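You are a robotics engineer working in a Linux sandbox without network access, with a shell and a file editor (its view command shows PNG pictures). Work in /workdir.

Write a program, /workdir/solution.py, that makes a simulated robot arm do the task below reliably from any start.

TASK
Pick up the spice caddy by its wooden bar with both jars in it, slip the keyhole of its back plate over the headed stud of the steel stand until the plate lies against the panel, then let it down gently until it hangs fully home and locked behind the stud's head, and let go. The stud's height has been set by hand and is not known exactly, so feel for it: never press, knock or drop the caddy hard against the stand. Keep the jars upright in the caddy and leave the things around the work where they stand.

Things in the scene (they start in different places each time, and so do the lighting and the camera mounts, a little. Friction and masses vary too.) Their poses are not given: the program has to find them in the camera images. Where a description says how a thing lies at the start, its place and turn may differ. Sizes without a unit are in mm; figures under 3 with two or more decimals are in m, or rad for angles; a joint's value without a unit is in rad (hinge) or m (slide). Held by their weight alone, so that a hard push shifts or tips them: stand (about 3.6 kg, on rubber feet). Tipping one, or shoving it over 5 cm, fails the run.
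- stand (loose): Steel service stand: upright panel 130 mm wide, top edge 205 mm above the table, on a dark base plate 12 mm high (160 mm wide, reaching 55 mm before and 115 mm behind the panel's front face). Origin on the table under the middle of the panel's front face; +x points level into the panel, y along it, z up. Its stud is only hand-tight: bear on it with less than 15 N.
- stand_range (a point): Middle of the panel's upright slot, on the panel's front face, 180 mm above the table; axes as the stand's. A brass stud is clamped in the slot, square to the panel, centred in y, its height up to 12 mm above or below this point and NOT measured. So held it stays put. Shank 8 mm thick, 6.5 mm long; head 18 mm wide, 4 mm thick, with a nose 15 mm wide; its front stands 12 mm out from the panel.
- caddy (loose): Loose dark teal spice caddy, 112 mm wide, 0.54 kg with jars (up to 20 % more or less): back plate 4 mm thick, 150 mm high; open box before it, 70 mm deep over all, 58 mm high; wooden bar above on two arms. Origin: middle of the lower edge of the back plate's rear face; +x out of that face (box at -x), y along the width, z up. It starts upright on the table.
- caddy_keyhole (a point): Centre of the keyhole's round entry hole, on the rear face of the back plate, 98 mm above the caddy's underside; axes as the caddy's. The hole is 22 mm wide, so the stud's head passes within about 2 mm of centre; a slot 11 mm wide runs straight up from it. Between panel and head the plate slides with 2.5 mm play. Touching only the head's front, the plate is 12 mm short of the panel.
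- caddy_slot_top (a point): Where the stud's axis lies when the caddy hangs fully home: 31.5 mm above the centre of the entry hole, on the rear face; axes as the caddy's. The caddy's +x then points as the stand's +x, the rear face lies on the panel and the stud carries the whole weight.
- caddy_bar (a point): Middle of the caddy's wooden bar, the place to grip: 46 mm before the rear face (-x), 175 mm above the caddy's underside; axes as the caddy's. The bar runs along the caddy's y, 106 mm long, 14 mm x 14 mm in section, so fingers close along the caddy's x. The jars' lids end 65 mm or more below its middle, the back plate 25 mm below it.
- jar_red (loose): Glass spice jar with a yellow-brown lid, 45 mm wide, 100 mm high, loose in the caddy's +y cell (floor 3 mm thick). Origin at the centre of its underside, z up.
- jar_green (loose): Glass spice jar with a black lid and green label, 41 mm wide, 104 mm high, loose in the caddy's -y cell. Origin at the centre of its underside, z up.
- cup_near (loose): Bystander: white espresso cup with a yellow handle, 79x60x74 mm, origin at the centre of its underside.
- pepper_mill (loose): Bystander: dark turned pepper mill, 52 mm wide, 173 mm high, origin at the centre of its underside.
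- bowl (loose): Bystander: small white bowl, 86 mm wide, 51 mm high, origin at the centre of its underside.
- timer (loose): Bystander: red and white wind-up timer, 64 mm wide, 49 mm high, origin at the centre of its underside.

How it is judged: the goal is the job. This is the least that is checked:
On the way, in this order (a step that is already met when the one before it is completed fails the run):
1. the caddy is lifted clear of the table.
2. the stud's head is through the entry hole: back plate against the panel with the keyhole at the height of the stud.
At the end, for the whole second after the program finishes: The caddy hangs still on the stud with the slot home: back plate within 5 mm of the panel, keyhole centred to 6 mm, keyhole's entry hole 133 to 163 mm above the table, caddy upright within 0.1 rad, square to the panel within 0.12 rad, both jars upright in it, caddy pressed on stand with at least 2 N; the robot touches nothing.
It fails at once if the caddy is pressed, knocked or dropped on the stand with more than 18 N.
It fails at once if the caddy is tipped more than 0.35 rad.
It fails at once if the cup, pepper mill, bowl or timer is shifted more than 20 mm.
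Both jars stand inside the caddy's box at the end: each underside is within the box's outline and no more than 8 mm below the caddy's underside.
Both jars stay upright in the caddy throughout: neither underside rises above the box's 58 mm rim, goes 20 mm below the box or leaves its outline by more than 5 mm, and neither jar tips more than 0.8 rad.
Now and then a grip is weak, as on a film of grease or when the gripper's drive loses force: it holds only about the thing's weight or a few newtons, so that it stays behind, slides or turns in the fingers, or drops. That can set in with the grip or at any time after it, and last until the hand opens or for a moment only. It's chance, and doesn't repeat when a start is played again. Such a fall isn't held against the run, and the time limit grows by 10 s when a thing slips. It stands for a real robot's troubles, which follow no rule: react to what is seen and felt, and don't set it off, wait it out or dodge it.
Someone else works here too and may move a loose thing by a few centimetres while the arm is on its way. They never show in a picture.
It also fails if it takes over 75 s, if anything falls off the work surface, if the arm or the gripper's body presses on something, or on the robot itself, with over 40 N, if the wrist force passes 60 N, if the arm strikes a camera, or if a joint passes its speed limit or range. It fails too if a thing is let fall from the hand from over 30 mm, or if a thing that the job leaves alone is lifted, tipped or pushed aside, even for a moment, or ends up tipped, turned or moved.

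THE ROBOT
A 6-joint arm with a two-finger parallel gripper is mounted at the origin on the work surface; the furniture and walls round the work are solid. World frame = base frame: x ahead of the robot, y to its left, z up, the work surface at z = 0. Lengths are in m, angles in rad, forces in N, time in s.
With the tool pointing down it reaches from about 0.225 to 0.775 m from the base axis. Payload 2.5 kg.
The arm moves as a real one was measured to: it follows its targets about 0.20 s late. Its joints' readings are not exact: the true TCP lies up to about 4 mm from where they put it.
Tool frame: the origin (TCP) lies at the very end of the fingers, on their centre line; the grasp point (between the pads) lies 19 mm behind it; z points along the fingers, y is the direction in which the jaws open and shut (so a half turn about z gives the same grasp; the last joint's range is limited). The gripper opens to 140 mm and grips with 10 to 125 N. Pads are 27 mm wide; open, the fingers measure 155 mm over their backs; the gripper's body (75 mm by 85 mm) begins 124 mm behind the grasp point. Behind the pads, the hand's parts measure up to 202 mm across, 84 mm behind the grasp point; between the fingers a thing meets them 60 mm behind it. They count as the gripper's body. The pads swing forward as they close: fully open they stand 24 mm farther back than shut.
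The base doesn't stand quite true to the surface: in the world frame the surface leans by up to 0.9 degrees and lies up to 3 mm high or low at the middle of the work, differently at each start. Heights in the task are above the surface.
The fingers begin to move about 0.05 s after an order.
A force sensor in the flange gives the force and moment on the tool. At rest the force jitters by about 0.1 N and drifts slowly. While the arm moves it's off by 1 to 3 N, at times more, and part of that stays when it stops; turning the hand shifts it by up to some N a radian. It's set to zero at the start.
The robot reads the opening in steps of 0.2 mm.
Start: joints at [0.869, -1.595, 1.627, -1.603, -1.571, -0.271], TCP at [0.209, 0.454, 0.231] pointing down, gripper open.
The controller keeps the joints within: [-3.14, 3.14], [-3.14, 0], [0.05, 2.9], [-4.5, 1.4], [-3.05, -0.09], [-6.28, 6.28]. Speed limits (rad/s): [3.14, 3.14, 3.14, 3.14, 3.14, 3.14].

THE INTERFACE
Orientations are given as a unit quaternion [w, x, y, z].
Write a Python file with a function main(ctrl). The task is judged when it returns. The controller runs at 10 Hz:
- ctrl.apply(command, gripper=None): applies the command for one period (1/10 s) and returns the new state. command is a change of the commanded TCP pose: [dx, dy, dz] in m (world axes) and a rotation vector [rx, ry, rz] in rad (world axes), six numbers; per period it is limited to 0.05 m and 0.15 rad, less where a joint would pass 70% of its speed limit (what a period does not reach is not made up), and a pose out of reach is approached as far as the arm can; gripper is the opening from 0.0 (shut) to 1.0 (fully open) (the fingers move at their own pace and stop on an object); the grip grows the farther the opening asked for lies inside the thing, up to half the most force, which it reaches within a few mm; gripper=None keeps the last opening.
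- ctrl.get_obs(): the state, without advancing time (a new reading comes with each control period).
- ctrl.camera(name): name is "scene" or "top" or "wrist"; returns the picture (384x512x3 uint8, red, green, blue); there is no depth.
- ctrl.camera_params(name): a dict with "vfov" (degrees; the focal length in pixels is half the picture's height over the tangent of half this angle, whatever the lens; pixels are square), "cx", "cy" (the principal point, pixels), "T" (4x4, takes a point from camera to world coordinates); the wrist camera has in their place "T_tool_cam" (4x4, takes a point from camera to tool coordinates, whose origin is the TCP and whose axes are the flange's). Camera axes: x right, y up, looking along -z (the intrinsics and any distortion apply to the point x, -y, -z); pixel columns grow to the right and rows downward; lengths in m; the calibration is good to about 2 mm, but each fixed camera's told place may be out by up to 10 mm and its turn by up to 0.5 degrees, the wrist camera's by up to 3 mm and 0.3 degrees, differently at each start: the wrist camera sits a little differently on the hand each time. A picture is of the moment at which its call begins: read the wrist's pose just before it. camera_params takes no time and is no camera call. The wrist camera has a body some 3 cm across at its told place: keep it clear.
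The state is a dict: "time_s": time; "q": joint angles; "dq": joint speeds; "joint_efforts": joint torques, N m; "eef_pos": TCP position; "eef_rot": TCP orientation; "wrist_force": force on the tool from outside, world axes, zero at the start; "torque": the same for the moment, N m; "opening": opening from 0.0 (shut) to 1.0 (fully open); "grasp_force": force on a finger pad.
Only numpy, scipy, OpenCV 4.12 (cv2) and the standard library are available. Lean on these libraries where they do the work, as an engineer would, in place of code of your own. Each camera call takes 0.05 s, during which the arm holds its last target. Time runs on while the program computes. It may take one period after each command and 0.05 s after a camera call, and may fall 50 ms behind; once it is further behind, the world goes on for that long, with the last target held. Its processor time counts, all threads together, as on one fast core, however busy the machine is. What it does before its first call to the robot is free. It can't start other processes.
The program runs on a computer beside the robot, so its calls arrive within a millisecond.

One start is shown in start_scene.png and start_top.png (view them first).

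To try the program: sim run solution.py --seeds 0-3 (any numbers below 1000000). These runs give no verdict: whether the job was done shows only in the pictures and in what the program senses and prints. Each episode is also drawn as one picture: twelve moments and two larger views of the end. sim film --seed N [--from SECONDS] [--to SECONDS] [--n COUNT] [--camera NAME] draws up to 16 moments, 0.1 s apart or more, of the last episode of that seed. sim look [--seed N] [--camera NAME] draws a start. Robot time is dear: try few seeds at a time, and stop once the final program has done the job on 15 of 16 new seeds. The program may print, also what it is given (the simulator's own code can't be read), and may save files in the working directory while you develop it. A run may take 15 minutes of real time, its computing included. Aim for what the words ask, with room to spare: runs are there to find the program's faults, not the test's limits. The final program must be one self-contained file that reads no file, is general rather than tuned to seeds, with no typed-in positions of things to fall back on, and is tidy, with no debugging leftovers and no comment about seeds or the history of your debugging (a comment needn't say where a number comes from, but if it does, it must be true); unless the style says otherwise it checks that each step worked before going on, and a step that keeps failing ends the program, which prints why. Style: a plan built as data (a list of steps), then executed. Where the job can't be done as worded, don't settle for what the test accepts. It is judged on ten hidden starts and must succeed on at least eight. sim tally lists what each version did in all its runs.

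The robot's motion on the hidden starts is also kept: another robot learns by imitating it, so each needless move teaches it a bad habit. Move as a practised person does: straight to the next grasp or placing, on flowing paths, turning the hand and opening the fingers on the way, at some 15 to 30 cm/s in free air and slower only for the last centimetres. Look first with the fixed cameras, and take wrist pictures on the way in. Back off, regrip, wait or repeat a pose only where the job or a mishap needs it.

View /workdir/start_scene.png

View /workdir/start_top.png

```bash
cd /workdir; ls -la; sim --help; sim run --help; sim look --help; sim film --help; nproc; python3 -c "import cv2,scipy,numpy;print(cv2.__version__,scipy.__version__,numpy.__version__)"; pip list 2>/dev/null
```

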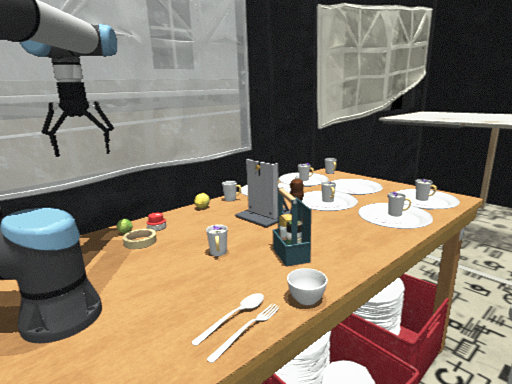

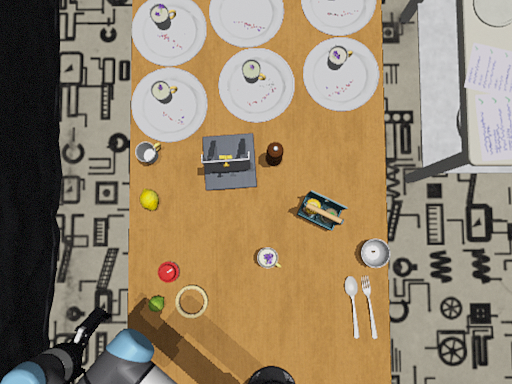

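```text
total 696
drwxr-xr-x  3 agent agent   4096 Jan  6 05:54 .
drwxr-xr-x 23 root  root    4096 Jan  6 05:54 ..
drwxr-xr-x  2 agent agent   4096 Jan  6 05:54 pics
-rw-r--r--  1 agent agent 365267 Jan  1  1970 start_scene.png
-rw-r--r--  1 agent agent 331441 Jan  1  1970 start_top.png
usage: sim [-h] {run,look,film,tally} ...

positional arguments:
  {run,look,film,tally}

options:
  -h, --help            show this help message and exit
usage: sim run [-h] [--seeds SEEDS] [--film] program

positional arguments:
  program

options:
  -h, --help     show this help message and exit
  --seeds SEEDS
  --film
usage: sim look [-h] [--seed SEED] [--camera CAMERA]

options:
  -h, --help       show this help message and exit
  --seed SEED
  --camera CAMERA
usage: sim film [-h] [--seed SEED] [--from START] [--to STOP] [--n N]
                [--camera CAMERA]

options:
  -h, --help       show this help message and exit
  --seed SEED
  --from START
  --to STOP
  --n N
  --camera CAMERA
4
4.12.0 1.16.1 2.3.5
```

```bash
cd /workdir; ls pics; for s in 1 2 3; do sim look --seed $s; done; sim look --seed 1 --camera top; sim look --seed 1 --camera wrist; ls pics; sim tally
```

```text
picture: /workdir/pics/look_1.png
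picture: /workdir/pics/look_2.png
picture: /workdir/pics/look_3.png
picture: /workdir/pics/look_4.png
picture: /workdir/pics/look_5.png
look_1.png
look_2.png
look_3.png
look_4.png
look_5.png
no runs yet
```

View /workdir/pics/look_1.png

View /workdir/pics/look_4.png

View /workdir/pics/look_5.png

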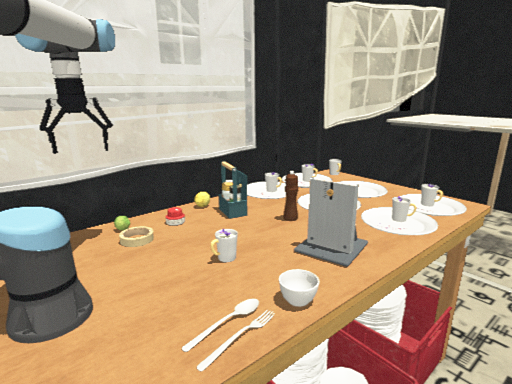

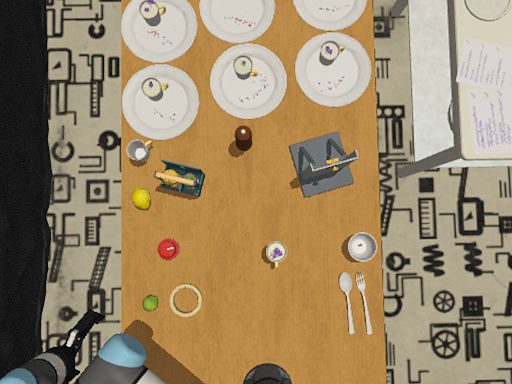

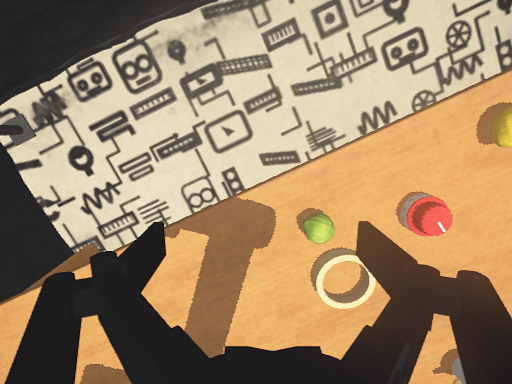

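```bash
cd /workdir; mkdir -p data; cat > cap.py <<'E'
import pickle, time, numpy as np, os
def main(ctrl):
    d={'obs':ctrl.get_obs()}
    for n in ('scene','top','wrist'):
        d[n]=ctrl.camera(n); d[n+'_p']=ctrl.camera_params(n)
    k=len([f for f in os.listdir('data') if f.startswith('cap')])
    print(os.getcwd(),k)
    for n in ('scene','top','wrist'): print(n,d[n+'_p'])
    print(d['obs'])
    pickle.dump(d,open('data/cap_%d.pkl'%int(time.time()*1000),'wb'))
E
time sim run cap.py --seeds 0-1; ls data pics
```

```text
seed 0: ran (1.45 s)
  peaks (forces smoothed over 0.04 s; joint_speed as a share of its limit): {'wrist_N': 0.03, 'joint_speed': 0.0}
  printed:
    /workdir 1
    scene {'vfov': 58.923288485932865, 'cx': 260.8745486412167, 'cy': 194.58614461599993, 'T': array([[ 0.75806787,  0.22226056, -0.61313404, -0.06957478],
           [-0.65096704,  0.20066011, -0.7321048 , -0.74791409],
           [-0.03968648,  0.95411517,  0.29679828,  0.44256734],
           [ 0.        ,  0.        ,  0.        ,  1.        ]])}
    top {'vfov': 44.82386554042556, 'cx': 254.8389518521117, 'cy': 198.01429182139816, 'T': array([[-1.71273855e-04,  9.96276412e-01, -8.62164829e-02,
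             4.83282464e-01],
           [-9.99975902e-01, -7.68993476e-04, -6.89961262e-03,
             4.17760584e-02],
           [-6.94022122e-03,  8.62132235e-02,  9.96252535e-01,
             1.44077871e+00],
           [ 0.00000000e+00,  0.00000000e+00,  0.00000000e+00,
             1.00000000e+00]])}
    wrist {'vfov': 66.96501045044164, 'cx': 251.88949903876468, 'cy': 196.37084718665832, 'T_tool_cam': array([[-1.93221298e-04,  9.72635725e-01,  2.32335339e-01,
             7.82920115e-02],
           [ 9.99999867e-01,  7.67870833e-05,  5.10191057e-04,
            -8.81837784e-03],
           [ 4.78389696e-04,  2.32335407e-01, -9.72635610e-01,
            -2.24006540e-01],
           [ 0.00000000e+00,  0.00000000e+00,  0.00000000e+00,
             1.00000000e+00]])}
    {'time_s': 0.0, 'q': array([ 0.868668, -1.594512,  1.627248, -1.603488, -1.5708  , -0.271368]), 'dq': array([ 3.25304999e-04, -1.59361450e-04, -6.73745657e-04, -3.14227118e-05,
           -5.28686769e-04, -2.68167851e-04]), 'joint_efforts': array([-2.77656409e-02, -2.30280071e+01, -2.36783179e+01, -2.61855541e+00,
           -1.89230716e-02,  1.67664362e-03]), 'eef_pos': array([0.20879691, 0.45430282, 0.23117984]), 'eef_rot': array([ 8.27644616e-06,  8.41891261e-01,  5.39647203e-01, -2.06419411e-05]), 'wrist_force': array([0., 0., 0.]), 'torque': array([-4.91877605e-05, -6.92087504e-04,  4.18650929e-04]), 'grasp_force': 0.0, 'opening': 1.0006857142857142}
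seed 1: ran (1.45 s)
  peaks (forces smoothed over 0.04 s; joint_speed as a share of its limit): {'wrist_N': 0.02, 'joint_speed': 0.0}
  printed:
    /workdir 0
    scene {'vfov': 58.923288485932865, 'cx': 260.8745486412167, 'cy': 194.58614461599993, 'T': array([[ 0.75967581,  0.21290412, -0.61446277, -0.04620922],
           [-0.6501735 ,  0.22988138, -0.72417469, -0.72427112],
           [-0.01292622,  0.9496454 ,  0.31305994,  0.45344511],
           [ 0.        ,  0.        ,  0.        ,  1.        ]])}
    top {'vfov': 44.82386554042556, 'cx': 254.8389518521117, 'cy': 198.01429182139816, 'T': array([[-0.01909636,  0.99857254, -0.04988193,  0.49550805],
           [-0.99981032, -0.01888136,  0.00477783,  0.04579921],
           [ 0.00382917,  0.04996371,  0.99874369,  1.43139641],
           [ 0.        ,  0.        ,  0.        ,  1.        ]])}
    wrist {'vfov': 66.96501045044164, 'cx': 251.88949903876468, 'cy': 196.37084718665832, 'T_tool_cam': array([[-1.93221298e-04,  9.72635725e-01,  2.32335339e-01,
             7.82919466e-02],
           [ 9.99999867e-01,  7.67870833e-05,  5.10191057e-04,
            -8.81797048e-03],
           [ 4.78389696e-04,  2.32335407e-01, -9.72635610e-01,
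            -2.24008078e-01],
           [ 0.00000000e+00,  0.00000000e+00,  0.00000000e+00,
             1.00000000e+00]])}
    {'time_s': 0.0, 'q': array([ 0.868704, -1.594488,  1.6272  , -1.603524, -1.570788, -0.271284]), 'dq': array([-1.56919341e-04,  3.66376840e-05, -1.83789975e-04, -2.85902130e-04,
            6.11888351e-04,  7.45898018e-04]), 'joint_efforts': array([-3.48961492e-01, -2.23932703e+01, -2.37158308e+01, -2.64683702e+00,
           -2.08909350e-02,  3.82906482e-03]), 'eef_pos': array([0.20879751, 0.45433677, 0.23119548]), 'eef_rot': array([-6.28524414e-06,  8.41904213e-01,  5.39626997e-01,  6.26433747e-06]), 'wrist_force': array([0., 0., 0.]), 'torque': array([0.00802169, 0.00534748, 0.00302266]), 'grasp_force': 0.0, 'opening': 1.0006857142857142}
2 run
data:
cap_1799214967258.pkl
cap_1799214969599.pkl

pics:
look_1.png
look_2.png
look_3.png
look_4.png
look_5.png

real	0m12.329s
user	0m0.087s
sys	0m0.021s
```

```bash
cd /workdir; sed -i '/print/d' cap.py; sim run cap.py --seeds 2-11 | grep -c ran; cat > view.py <<'E'
import pickle,glob,cv2,numpy as np
fs=sorted(glob.glob('data/cap*'))
ds=[pickle.load(open(f,'rb')) for f in fs]
t=[cv2.resize(d['top'][80:320,110:400],None,fx=1.6,fy=1.6,interpolation=cv2.INTER_CUBIC) for d in ds]
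cv2.imwrite('m_top.png',np.vstack([np.hstack(t[i:i+4]) for i in (0,4,8)])[:,:,::-1])
t=[cv2.resize(d['scene'][130:320,150:420],None,fx=1.8,fy=1.8,interpolation=cv2.INTER_CUBIC) for d in ds]
cv2.imwrite('m_scene.png',np.vstack([np.hstack(t[i:i+4]) for i in (0,4,8)])[:,:,::-1])
E
python3 view.py
```

View /workdir/m_top.png

View /workdir/m_scene.png

```text
10
```

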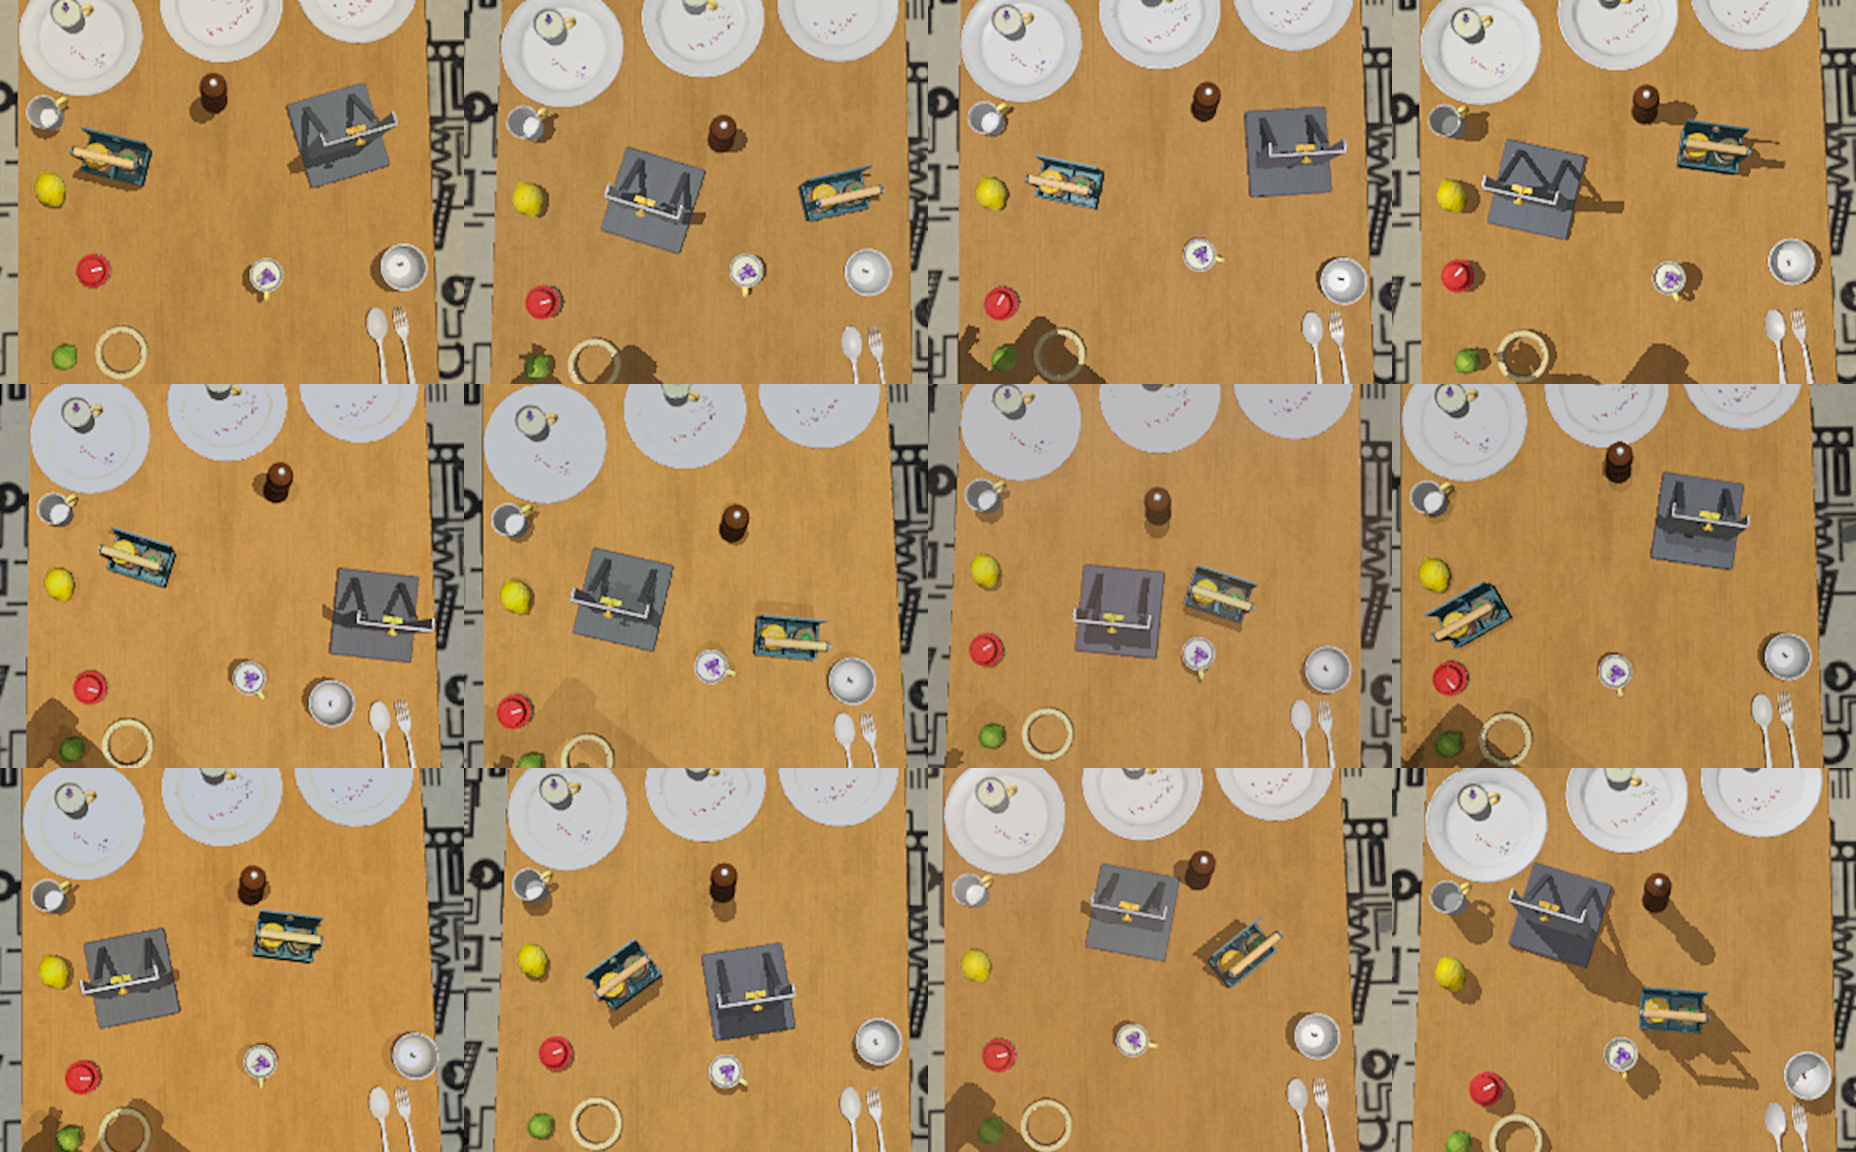

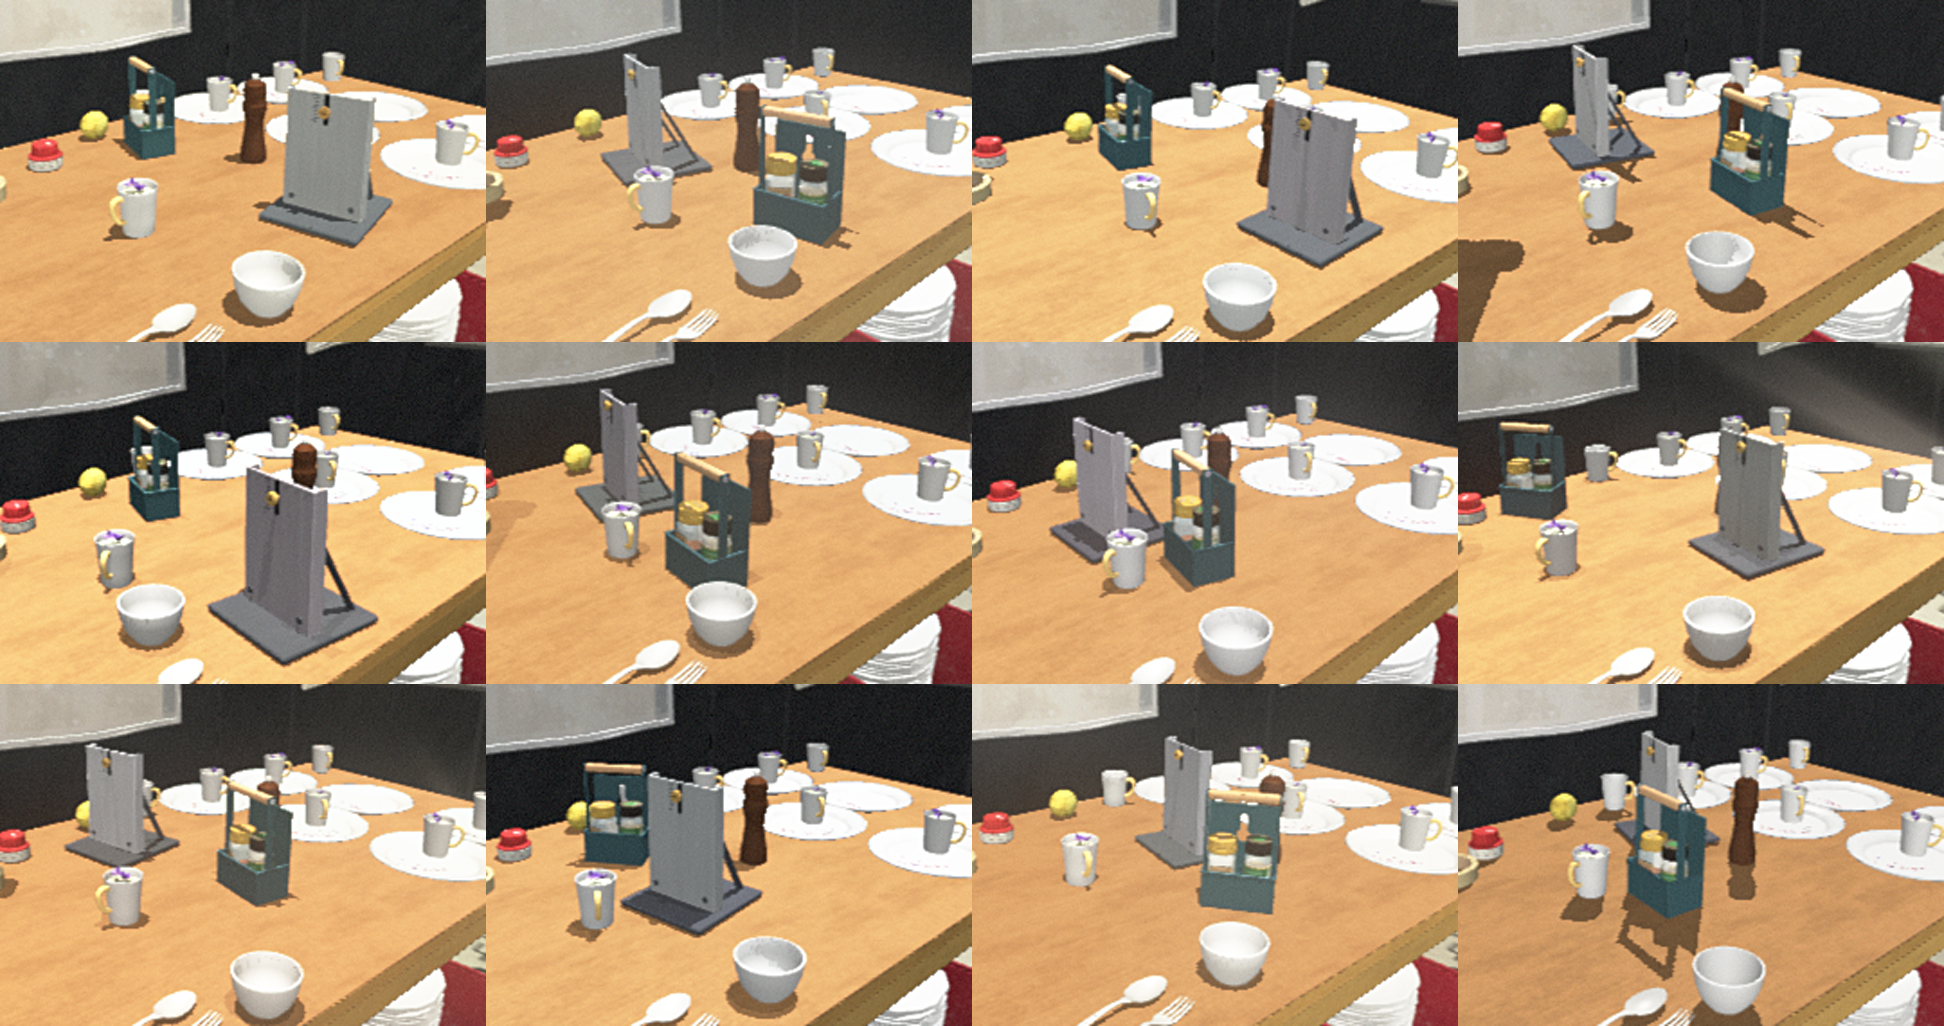

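```bash
cd /workdir; cat > view.py <<'E'
import pickle,glob,cv2,numpy as np
fs=sorted(glob.glob('data/cap*'))
ds=[pickle.load(open(f,'rb')) for f in fs]
z=lambda im,x,y,w,s: cv2.resize(im[y:y+w,x:x+w],None,fx=s,fy=s,interpolation=cv2.INTER_CUBIC)
a=[z(ds[0]['top'],285,120,80,8),z(ds[0]['top'],140,140,80,8),z(ds[6]['top'],190,190,80,8)]
b=[z(ds[0]['scene'],295,172,80,8),z(ds[10]['scene'],262,182,80,8),z(ds[1]['scene'],285,182,80,8)]
cv2.imwrite('m.png',np.vstack([np.hstack(a),np.hstack(b)])[:,:,::-1])
E
python3 view.py
```

View /workdir/m.png

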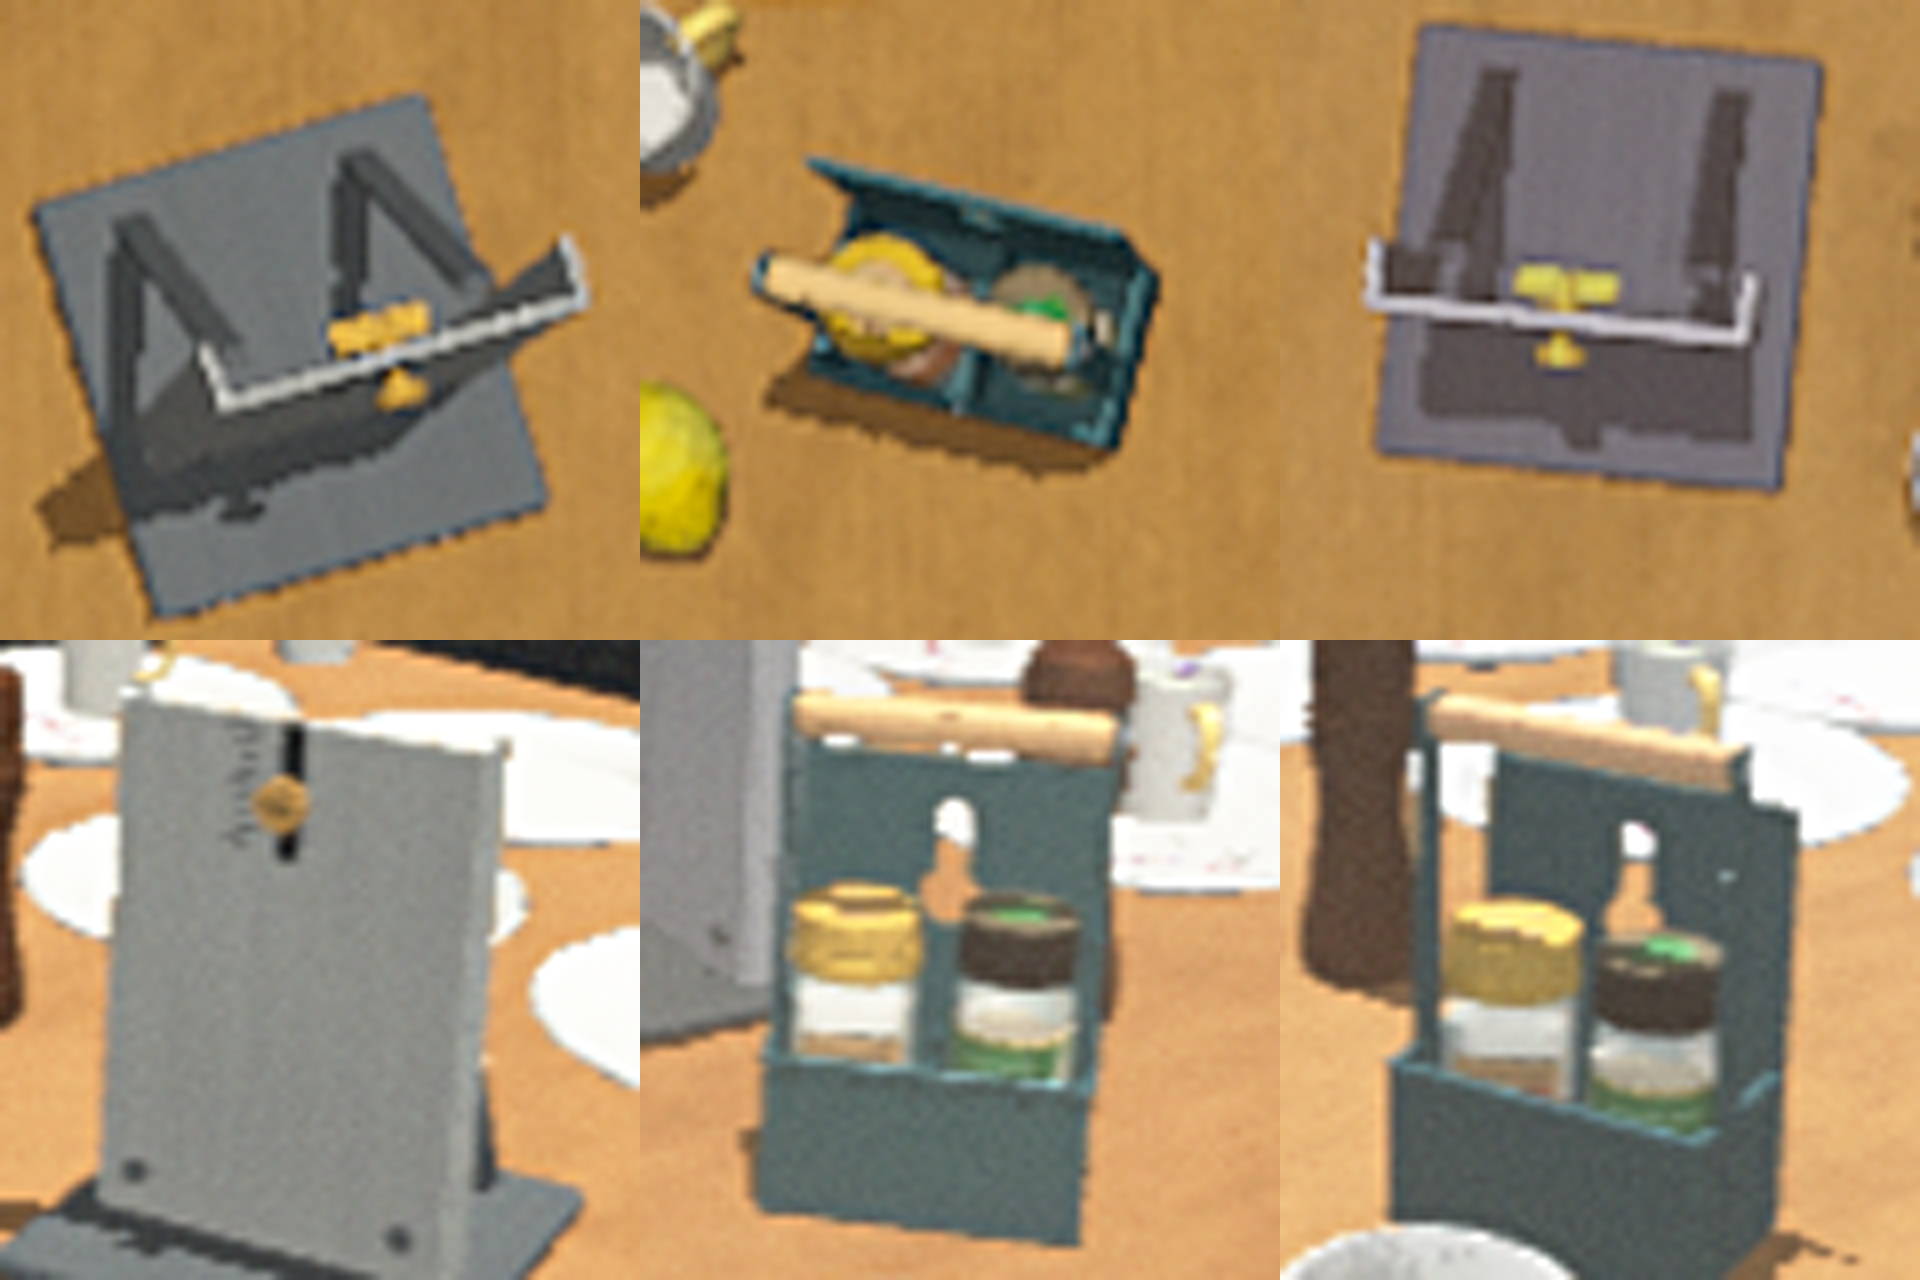

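```bash
cd /workdir; cat > t1.py <<'E'
import pickle,glob,cv2,numpy as np
fs=sorted(glob.glob('data/cap*'))
ds=[pickle.load(open(f,'rb')) for f in fs]
out=[]
for d in ds:
    im=cv2.GaussianBlur(d['top'],(0,0),0.7).astype(np.float32)
    r,g,b=im.transpose(2,0,1); s=r+g+b+10
    teal=((g+b)/2-r)/s
    warm=(r-b)/s
    o=np.dstack([np.clip(teal*2000,0,255),np.clip(warm*800,0,255),np.clip(s/3,0,255)*(abs(warm)<.08)]).astype(np.uint8)
    out.append(cv2.resize(o[80:320,110:400],None,fx=1.6,fy=1.6,interpolation=cv2.INTER_NEAREST))
t=out
cv2.imwrite('m.png',np.vstack([np.hstack(t[i:i+4]) for i in (0,4,8)])[:,:,::-1])
E
python3 t1.py
```

View /workdir/m.png

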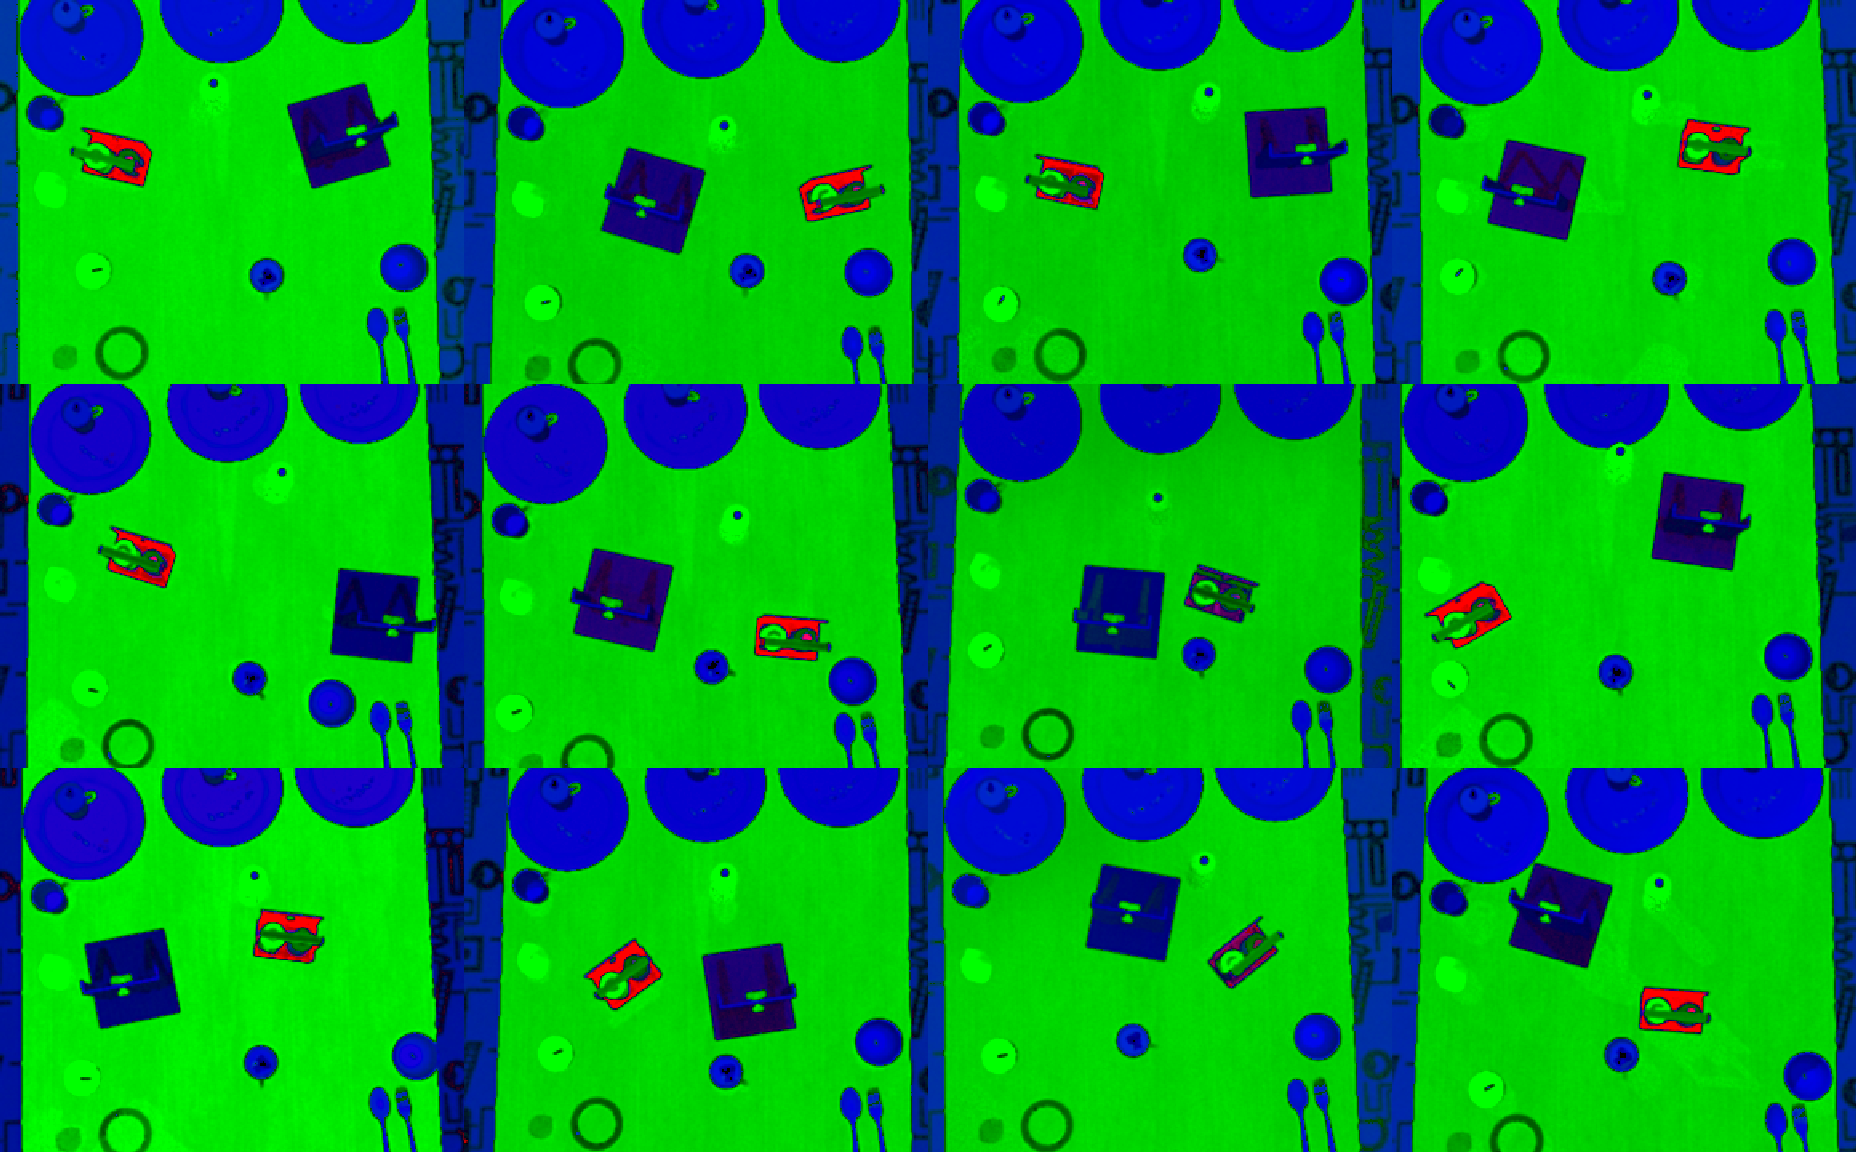

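```bash
cd /workdir; cat > vis0.py <<'E'
import cv2, numpy as np
from scipy.spatial.transform import Rotation as Rot
MM=1e-3
def pose(R=np.eye(3),p=(0,0,0)):
    T=np.eye(4);T[:3,:3]=R;T[:3,3]=p;return T
def rz(a): return Rot.from_euler('z',a).as_matrix()
def tcp(o): return pose(Rot.from_quat(o['eef_rot'],scalar_first=True).as_matrix(),o['eef_pos'])
class View:
    def __init__(s,img,par,T):
        s.img=img;s.T=T;s.f=img.shape[0]/2/np.tan(np.radians(par['vfov'])/2);s.c=np.array([par['cx'],par['cy']])
    def project(s,P):
        q=(P-s.T[:3,3])@s.T[:3,:3]
        return np.stack([q[...,0],-q[...,1]],-1)*(s.f/-q[...,2:])+s.c
    def onplane(s,uv,z):
        d=(np.asarray(uv)-s.c)/s.f; d=s.T[:3,:3]@[d[0],-d[1],-1]
        return s.T[:3,3]+d*(z-s.T[2,3])/d[2]
def grid(xs,ys,zs): return np.array(np.meshgrid(xs,ys,zs)).reshape(3,-1).T*MM
def ring(x0,x1,y,z,n=7):
    return np.vstack([grid([x0,x1],np.linspace(-y,y,n),z),grid(np.linspace(x0,x1,n),[-y,y],z)])
L=np.linspace
def maps(img):
    r,g,b=cv2.split(cv2.GaussianBlur(img.astype(np.float32),(0,0),0.8))
    s=r+g+b+10; lum=s/3
    warm=np.clip(((r-b)/s-0.05)/0.08,0,1)
    tab=np.median(lum[warm>=1])
    return dict(warm=warm,teal=np.clip(((g-r)/s-0.01)/0.05,0,1)*(b>r),slate=(1-warm)*np.clip((1.3-lum/tab)/0.3,0,1),light=np.clip((lum/tab-0.9)/0.5,0,1))
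CADDY=[('teal',1,np.vstack([ring(-66,-4,52,[50]),grid([-2],L(-50,50,6),[100,145])])),('light',1,grid([-49,-43],L(-48,48,9),[182])),('warm',.7,ring(-82,12,70,[30]))]
STAND=[('slate',1,ring(-47,107,72,[12])),('warm',1,ring(-63,123,88,[6])),('light',.7,grid([2],L(-62,62,13),[205])),('warm',.3,grid([-9,15],[-3,3],[180]))]
def score(v,m,model,X):
    c,s=np.cos(X[:,2:]),np.sin(X[:,2:]);tot=0
    for k,w,P in model:
        W=np.stack([X[:,:1]+c*P[:,0]-s*P[:,1],X[:,1:2]+s*P[:,0]+c*P[:,1],np.broadcast_to(P[:,2],(len(X),len(P)))],-1)
        uv=v.project(W).astype(np.float32)
        tot=tot+w*cv2.remap(m[k],uv,None,cv2.INTER_LINEAR).mean(1)
    return tot/sum(w for _,w,_ in model)
def find(v,m,model,key,size,centre):
    h=cv2.blur(m[key],(size,size))+cv2.blur(m['warm'],(2*size,2*size))*.7*(cv2.blur(m[key],(size,size))>.15)
    best=(0,None)
    for _ in range(3):
        _,_,_,uv=cv2.minMaxLoc(h);cv2.circle(h,uv,size,0,-1)
        p=v.onplane(uv,centre[1])
        X=np.array(np.meshgrid(L(-.024,.024,7),L(-.024,.024,7),np.arange(0,6.28,.15))).reshape(3,-1).T
        X[:,0]+=p[0]-centre[0]*np.cos(X[:,2]);X[:,1]+=p[1]-centre[0]*np.sin(X[:,2])
        sc=score(v,m,model,X);x=X[sc.argmax()]
        for st in (1,.4,.15):
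            X=x+st*np.array(np.meshgrid(L(-.008,.008,5),L(-.008,.008,5),L(-.15,.15,7))).reshape(3,-1).T
            sc=score(v,m,model,X);x=X[sc.argmax()]
        if sc.max()>best[0]:best=(sc.max(),x)
    x=best[1];x[2]=(x[2]+np.pi)%(2*np.pi)-np.pi
    return best
def both(img,par):
    v=View(img,par,par['T']);m=maps(img)
    return v,find(v,m,CADDY,'teal',30,(-.03,.06)),find(v,m,STAND,'slate',50,(.03,.012))
E
cat > t1.py <<'E'
import pickle,glob,time
from vis0 import *
ds=[pickle.load(open(f,'rb')) for f in sorted(glob.glob('data/cap*'))]
t=[]
for d in ds:
    t0=time.time();v,c,s=both(d['top'],d['top_p']);print(round(time.time()-t0,3),np.round(c[0],2),c[1].round(3),np.round(s[0],2),s[1].round(3))
    im=cv2.resize(d['top'],None,fx=2,fy=2)
    for M,x in ((CADDY,c[1]),(STAND,s[1])):
        for (k,w,P),col in zip(M,[(255,0,0),(0,0,255),(0,255,0),(255,0,255)]):
            for u in v.project(P@rz(x[2]).T+[x[0],x[1],0]): cv2.circle(im,tuple((u*2+.5).round().astype(int)),1,col,-1)
    t.append(im[200:560,240:780])
cv2.imwrite('m.png',np.vstack([np.hstack(t[i:i+4]) for i in (0,4,8)])[:,:,::-1])
E
python3 t1.py
```

View /workdir/m.png

```text
0.291 0.87 [ 0.66   0.244 -0.266] 0.89 [ 0.642 -0.174  0.27 ]
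0.319 0.88 [ 0.626 -0.2    0.228] 0.92 [ 0.558  0.141 -0.303]
0.302 0.88 [ 0.625  0.2   -0.233] 0.9 [ 0.623 -0.215  0.05 ]
0.326 0.78 [ 0.693 -0.13  -0.183] 0.92 [ 0.569  0.218 -0.253]
0.304 0.81 [ 0.654  0.195 -0.338] 0.88 [ 0.479 -0.234 -0.148]
0.271 0.81 [ 0.514 -0.134 -0.121] 0.88 [ 0.537  0.18  -0.246]
0.237 0.58 [0.118 0.403 2.972] 0.92 [ 0.48   0.108 -0.063]
0.266 0.8 [0.532 0.306 0.492] 0.89 [ 0.649 -0.127 -0.171]
0.269 0.83 [ 0.662 -0.082 -0.171] 0.93 [0.538 0.216 0.17 ]
0.273 0.75 [0.589 0.212 0.657] 0.91 [ 0.51  -0.048  0.163]
0.273 0.8 [ 0.611 -0.116  0.65 ] 0.89 [ 0.651  0.074 -0.213]
0.29 0.84 [ 0.534 -0.047 -0.073] 0.9 [ 0.657  0.175 -0.283]
```

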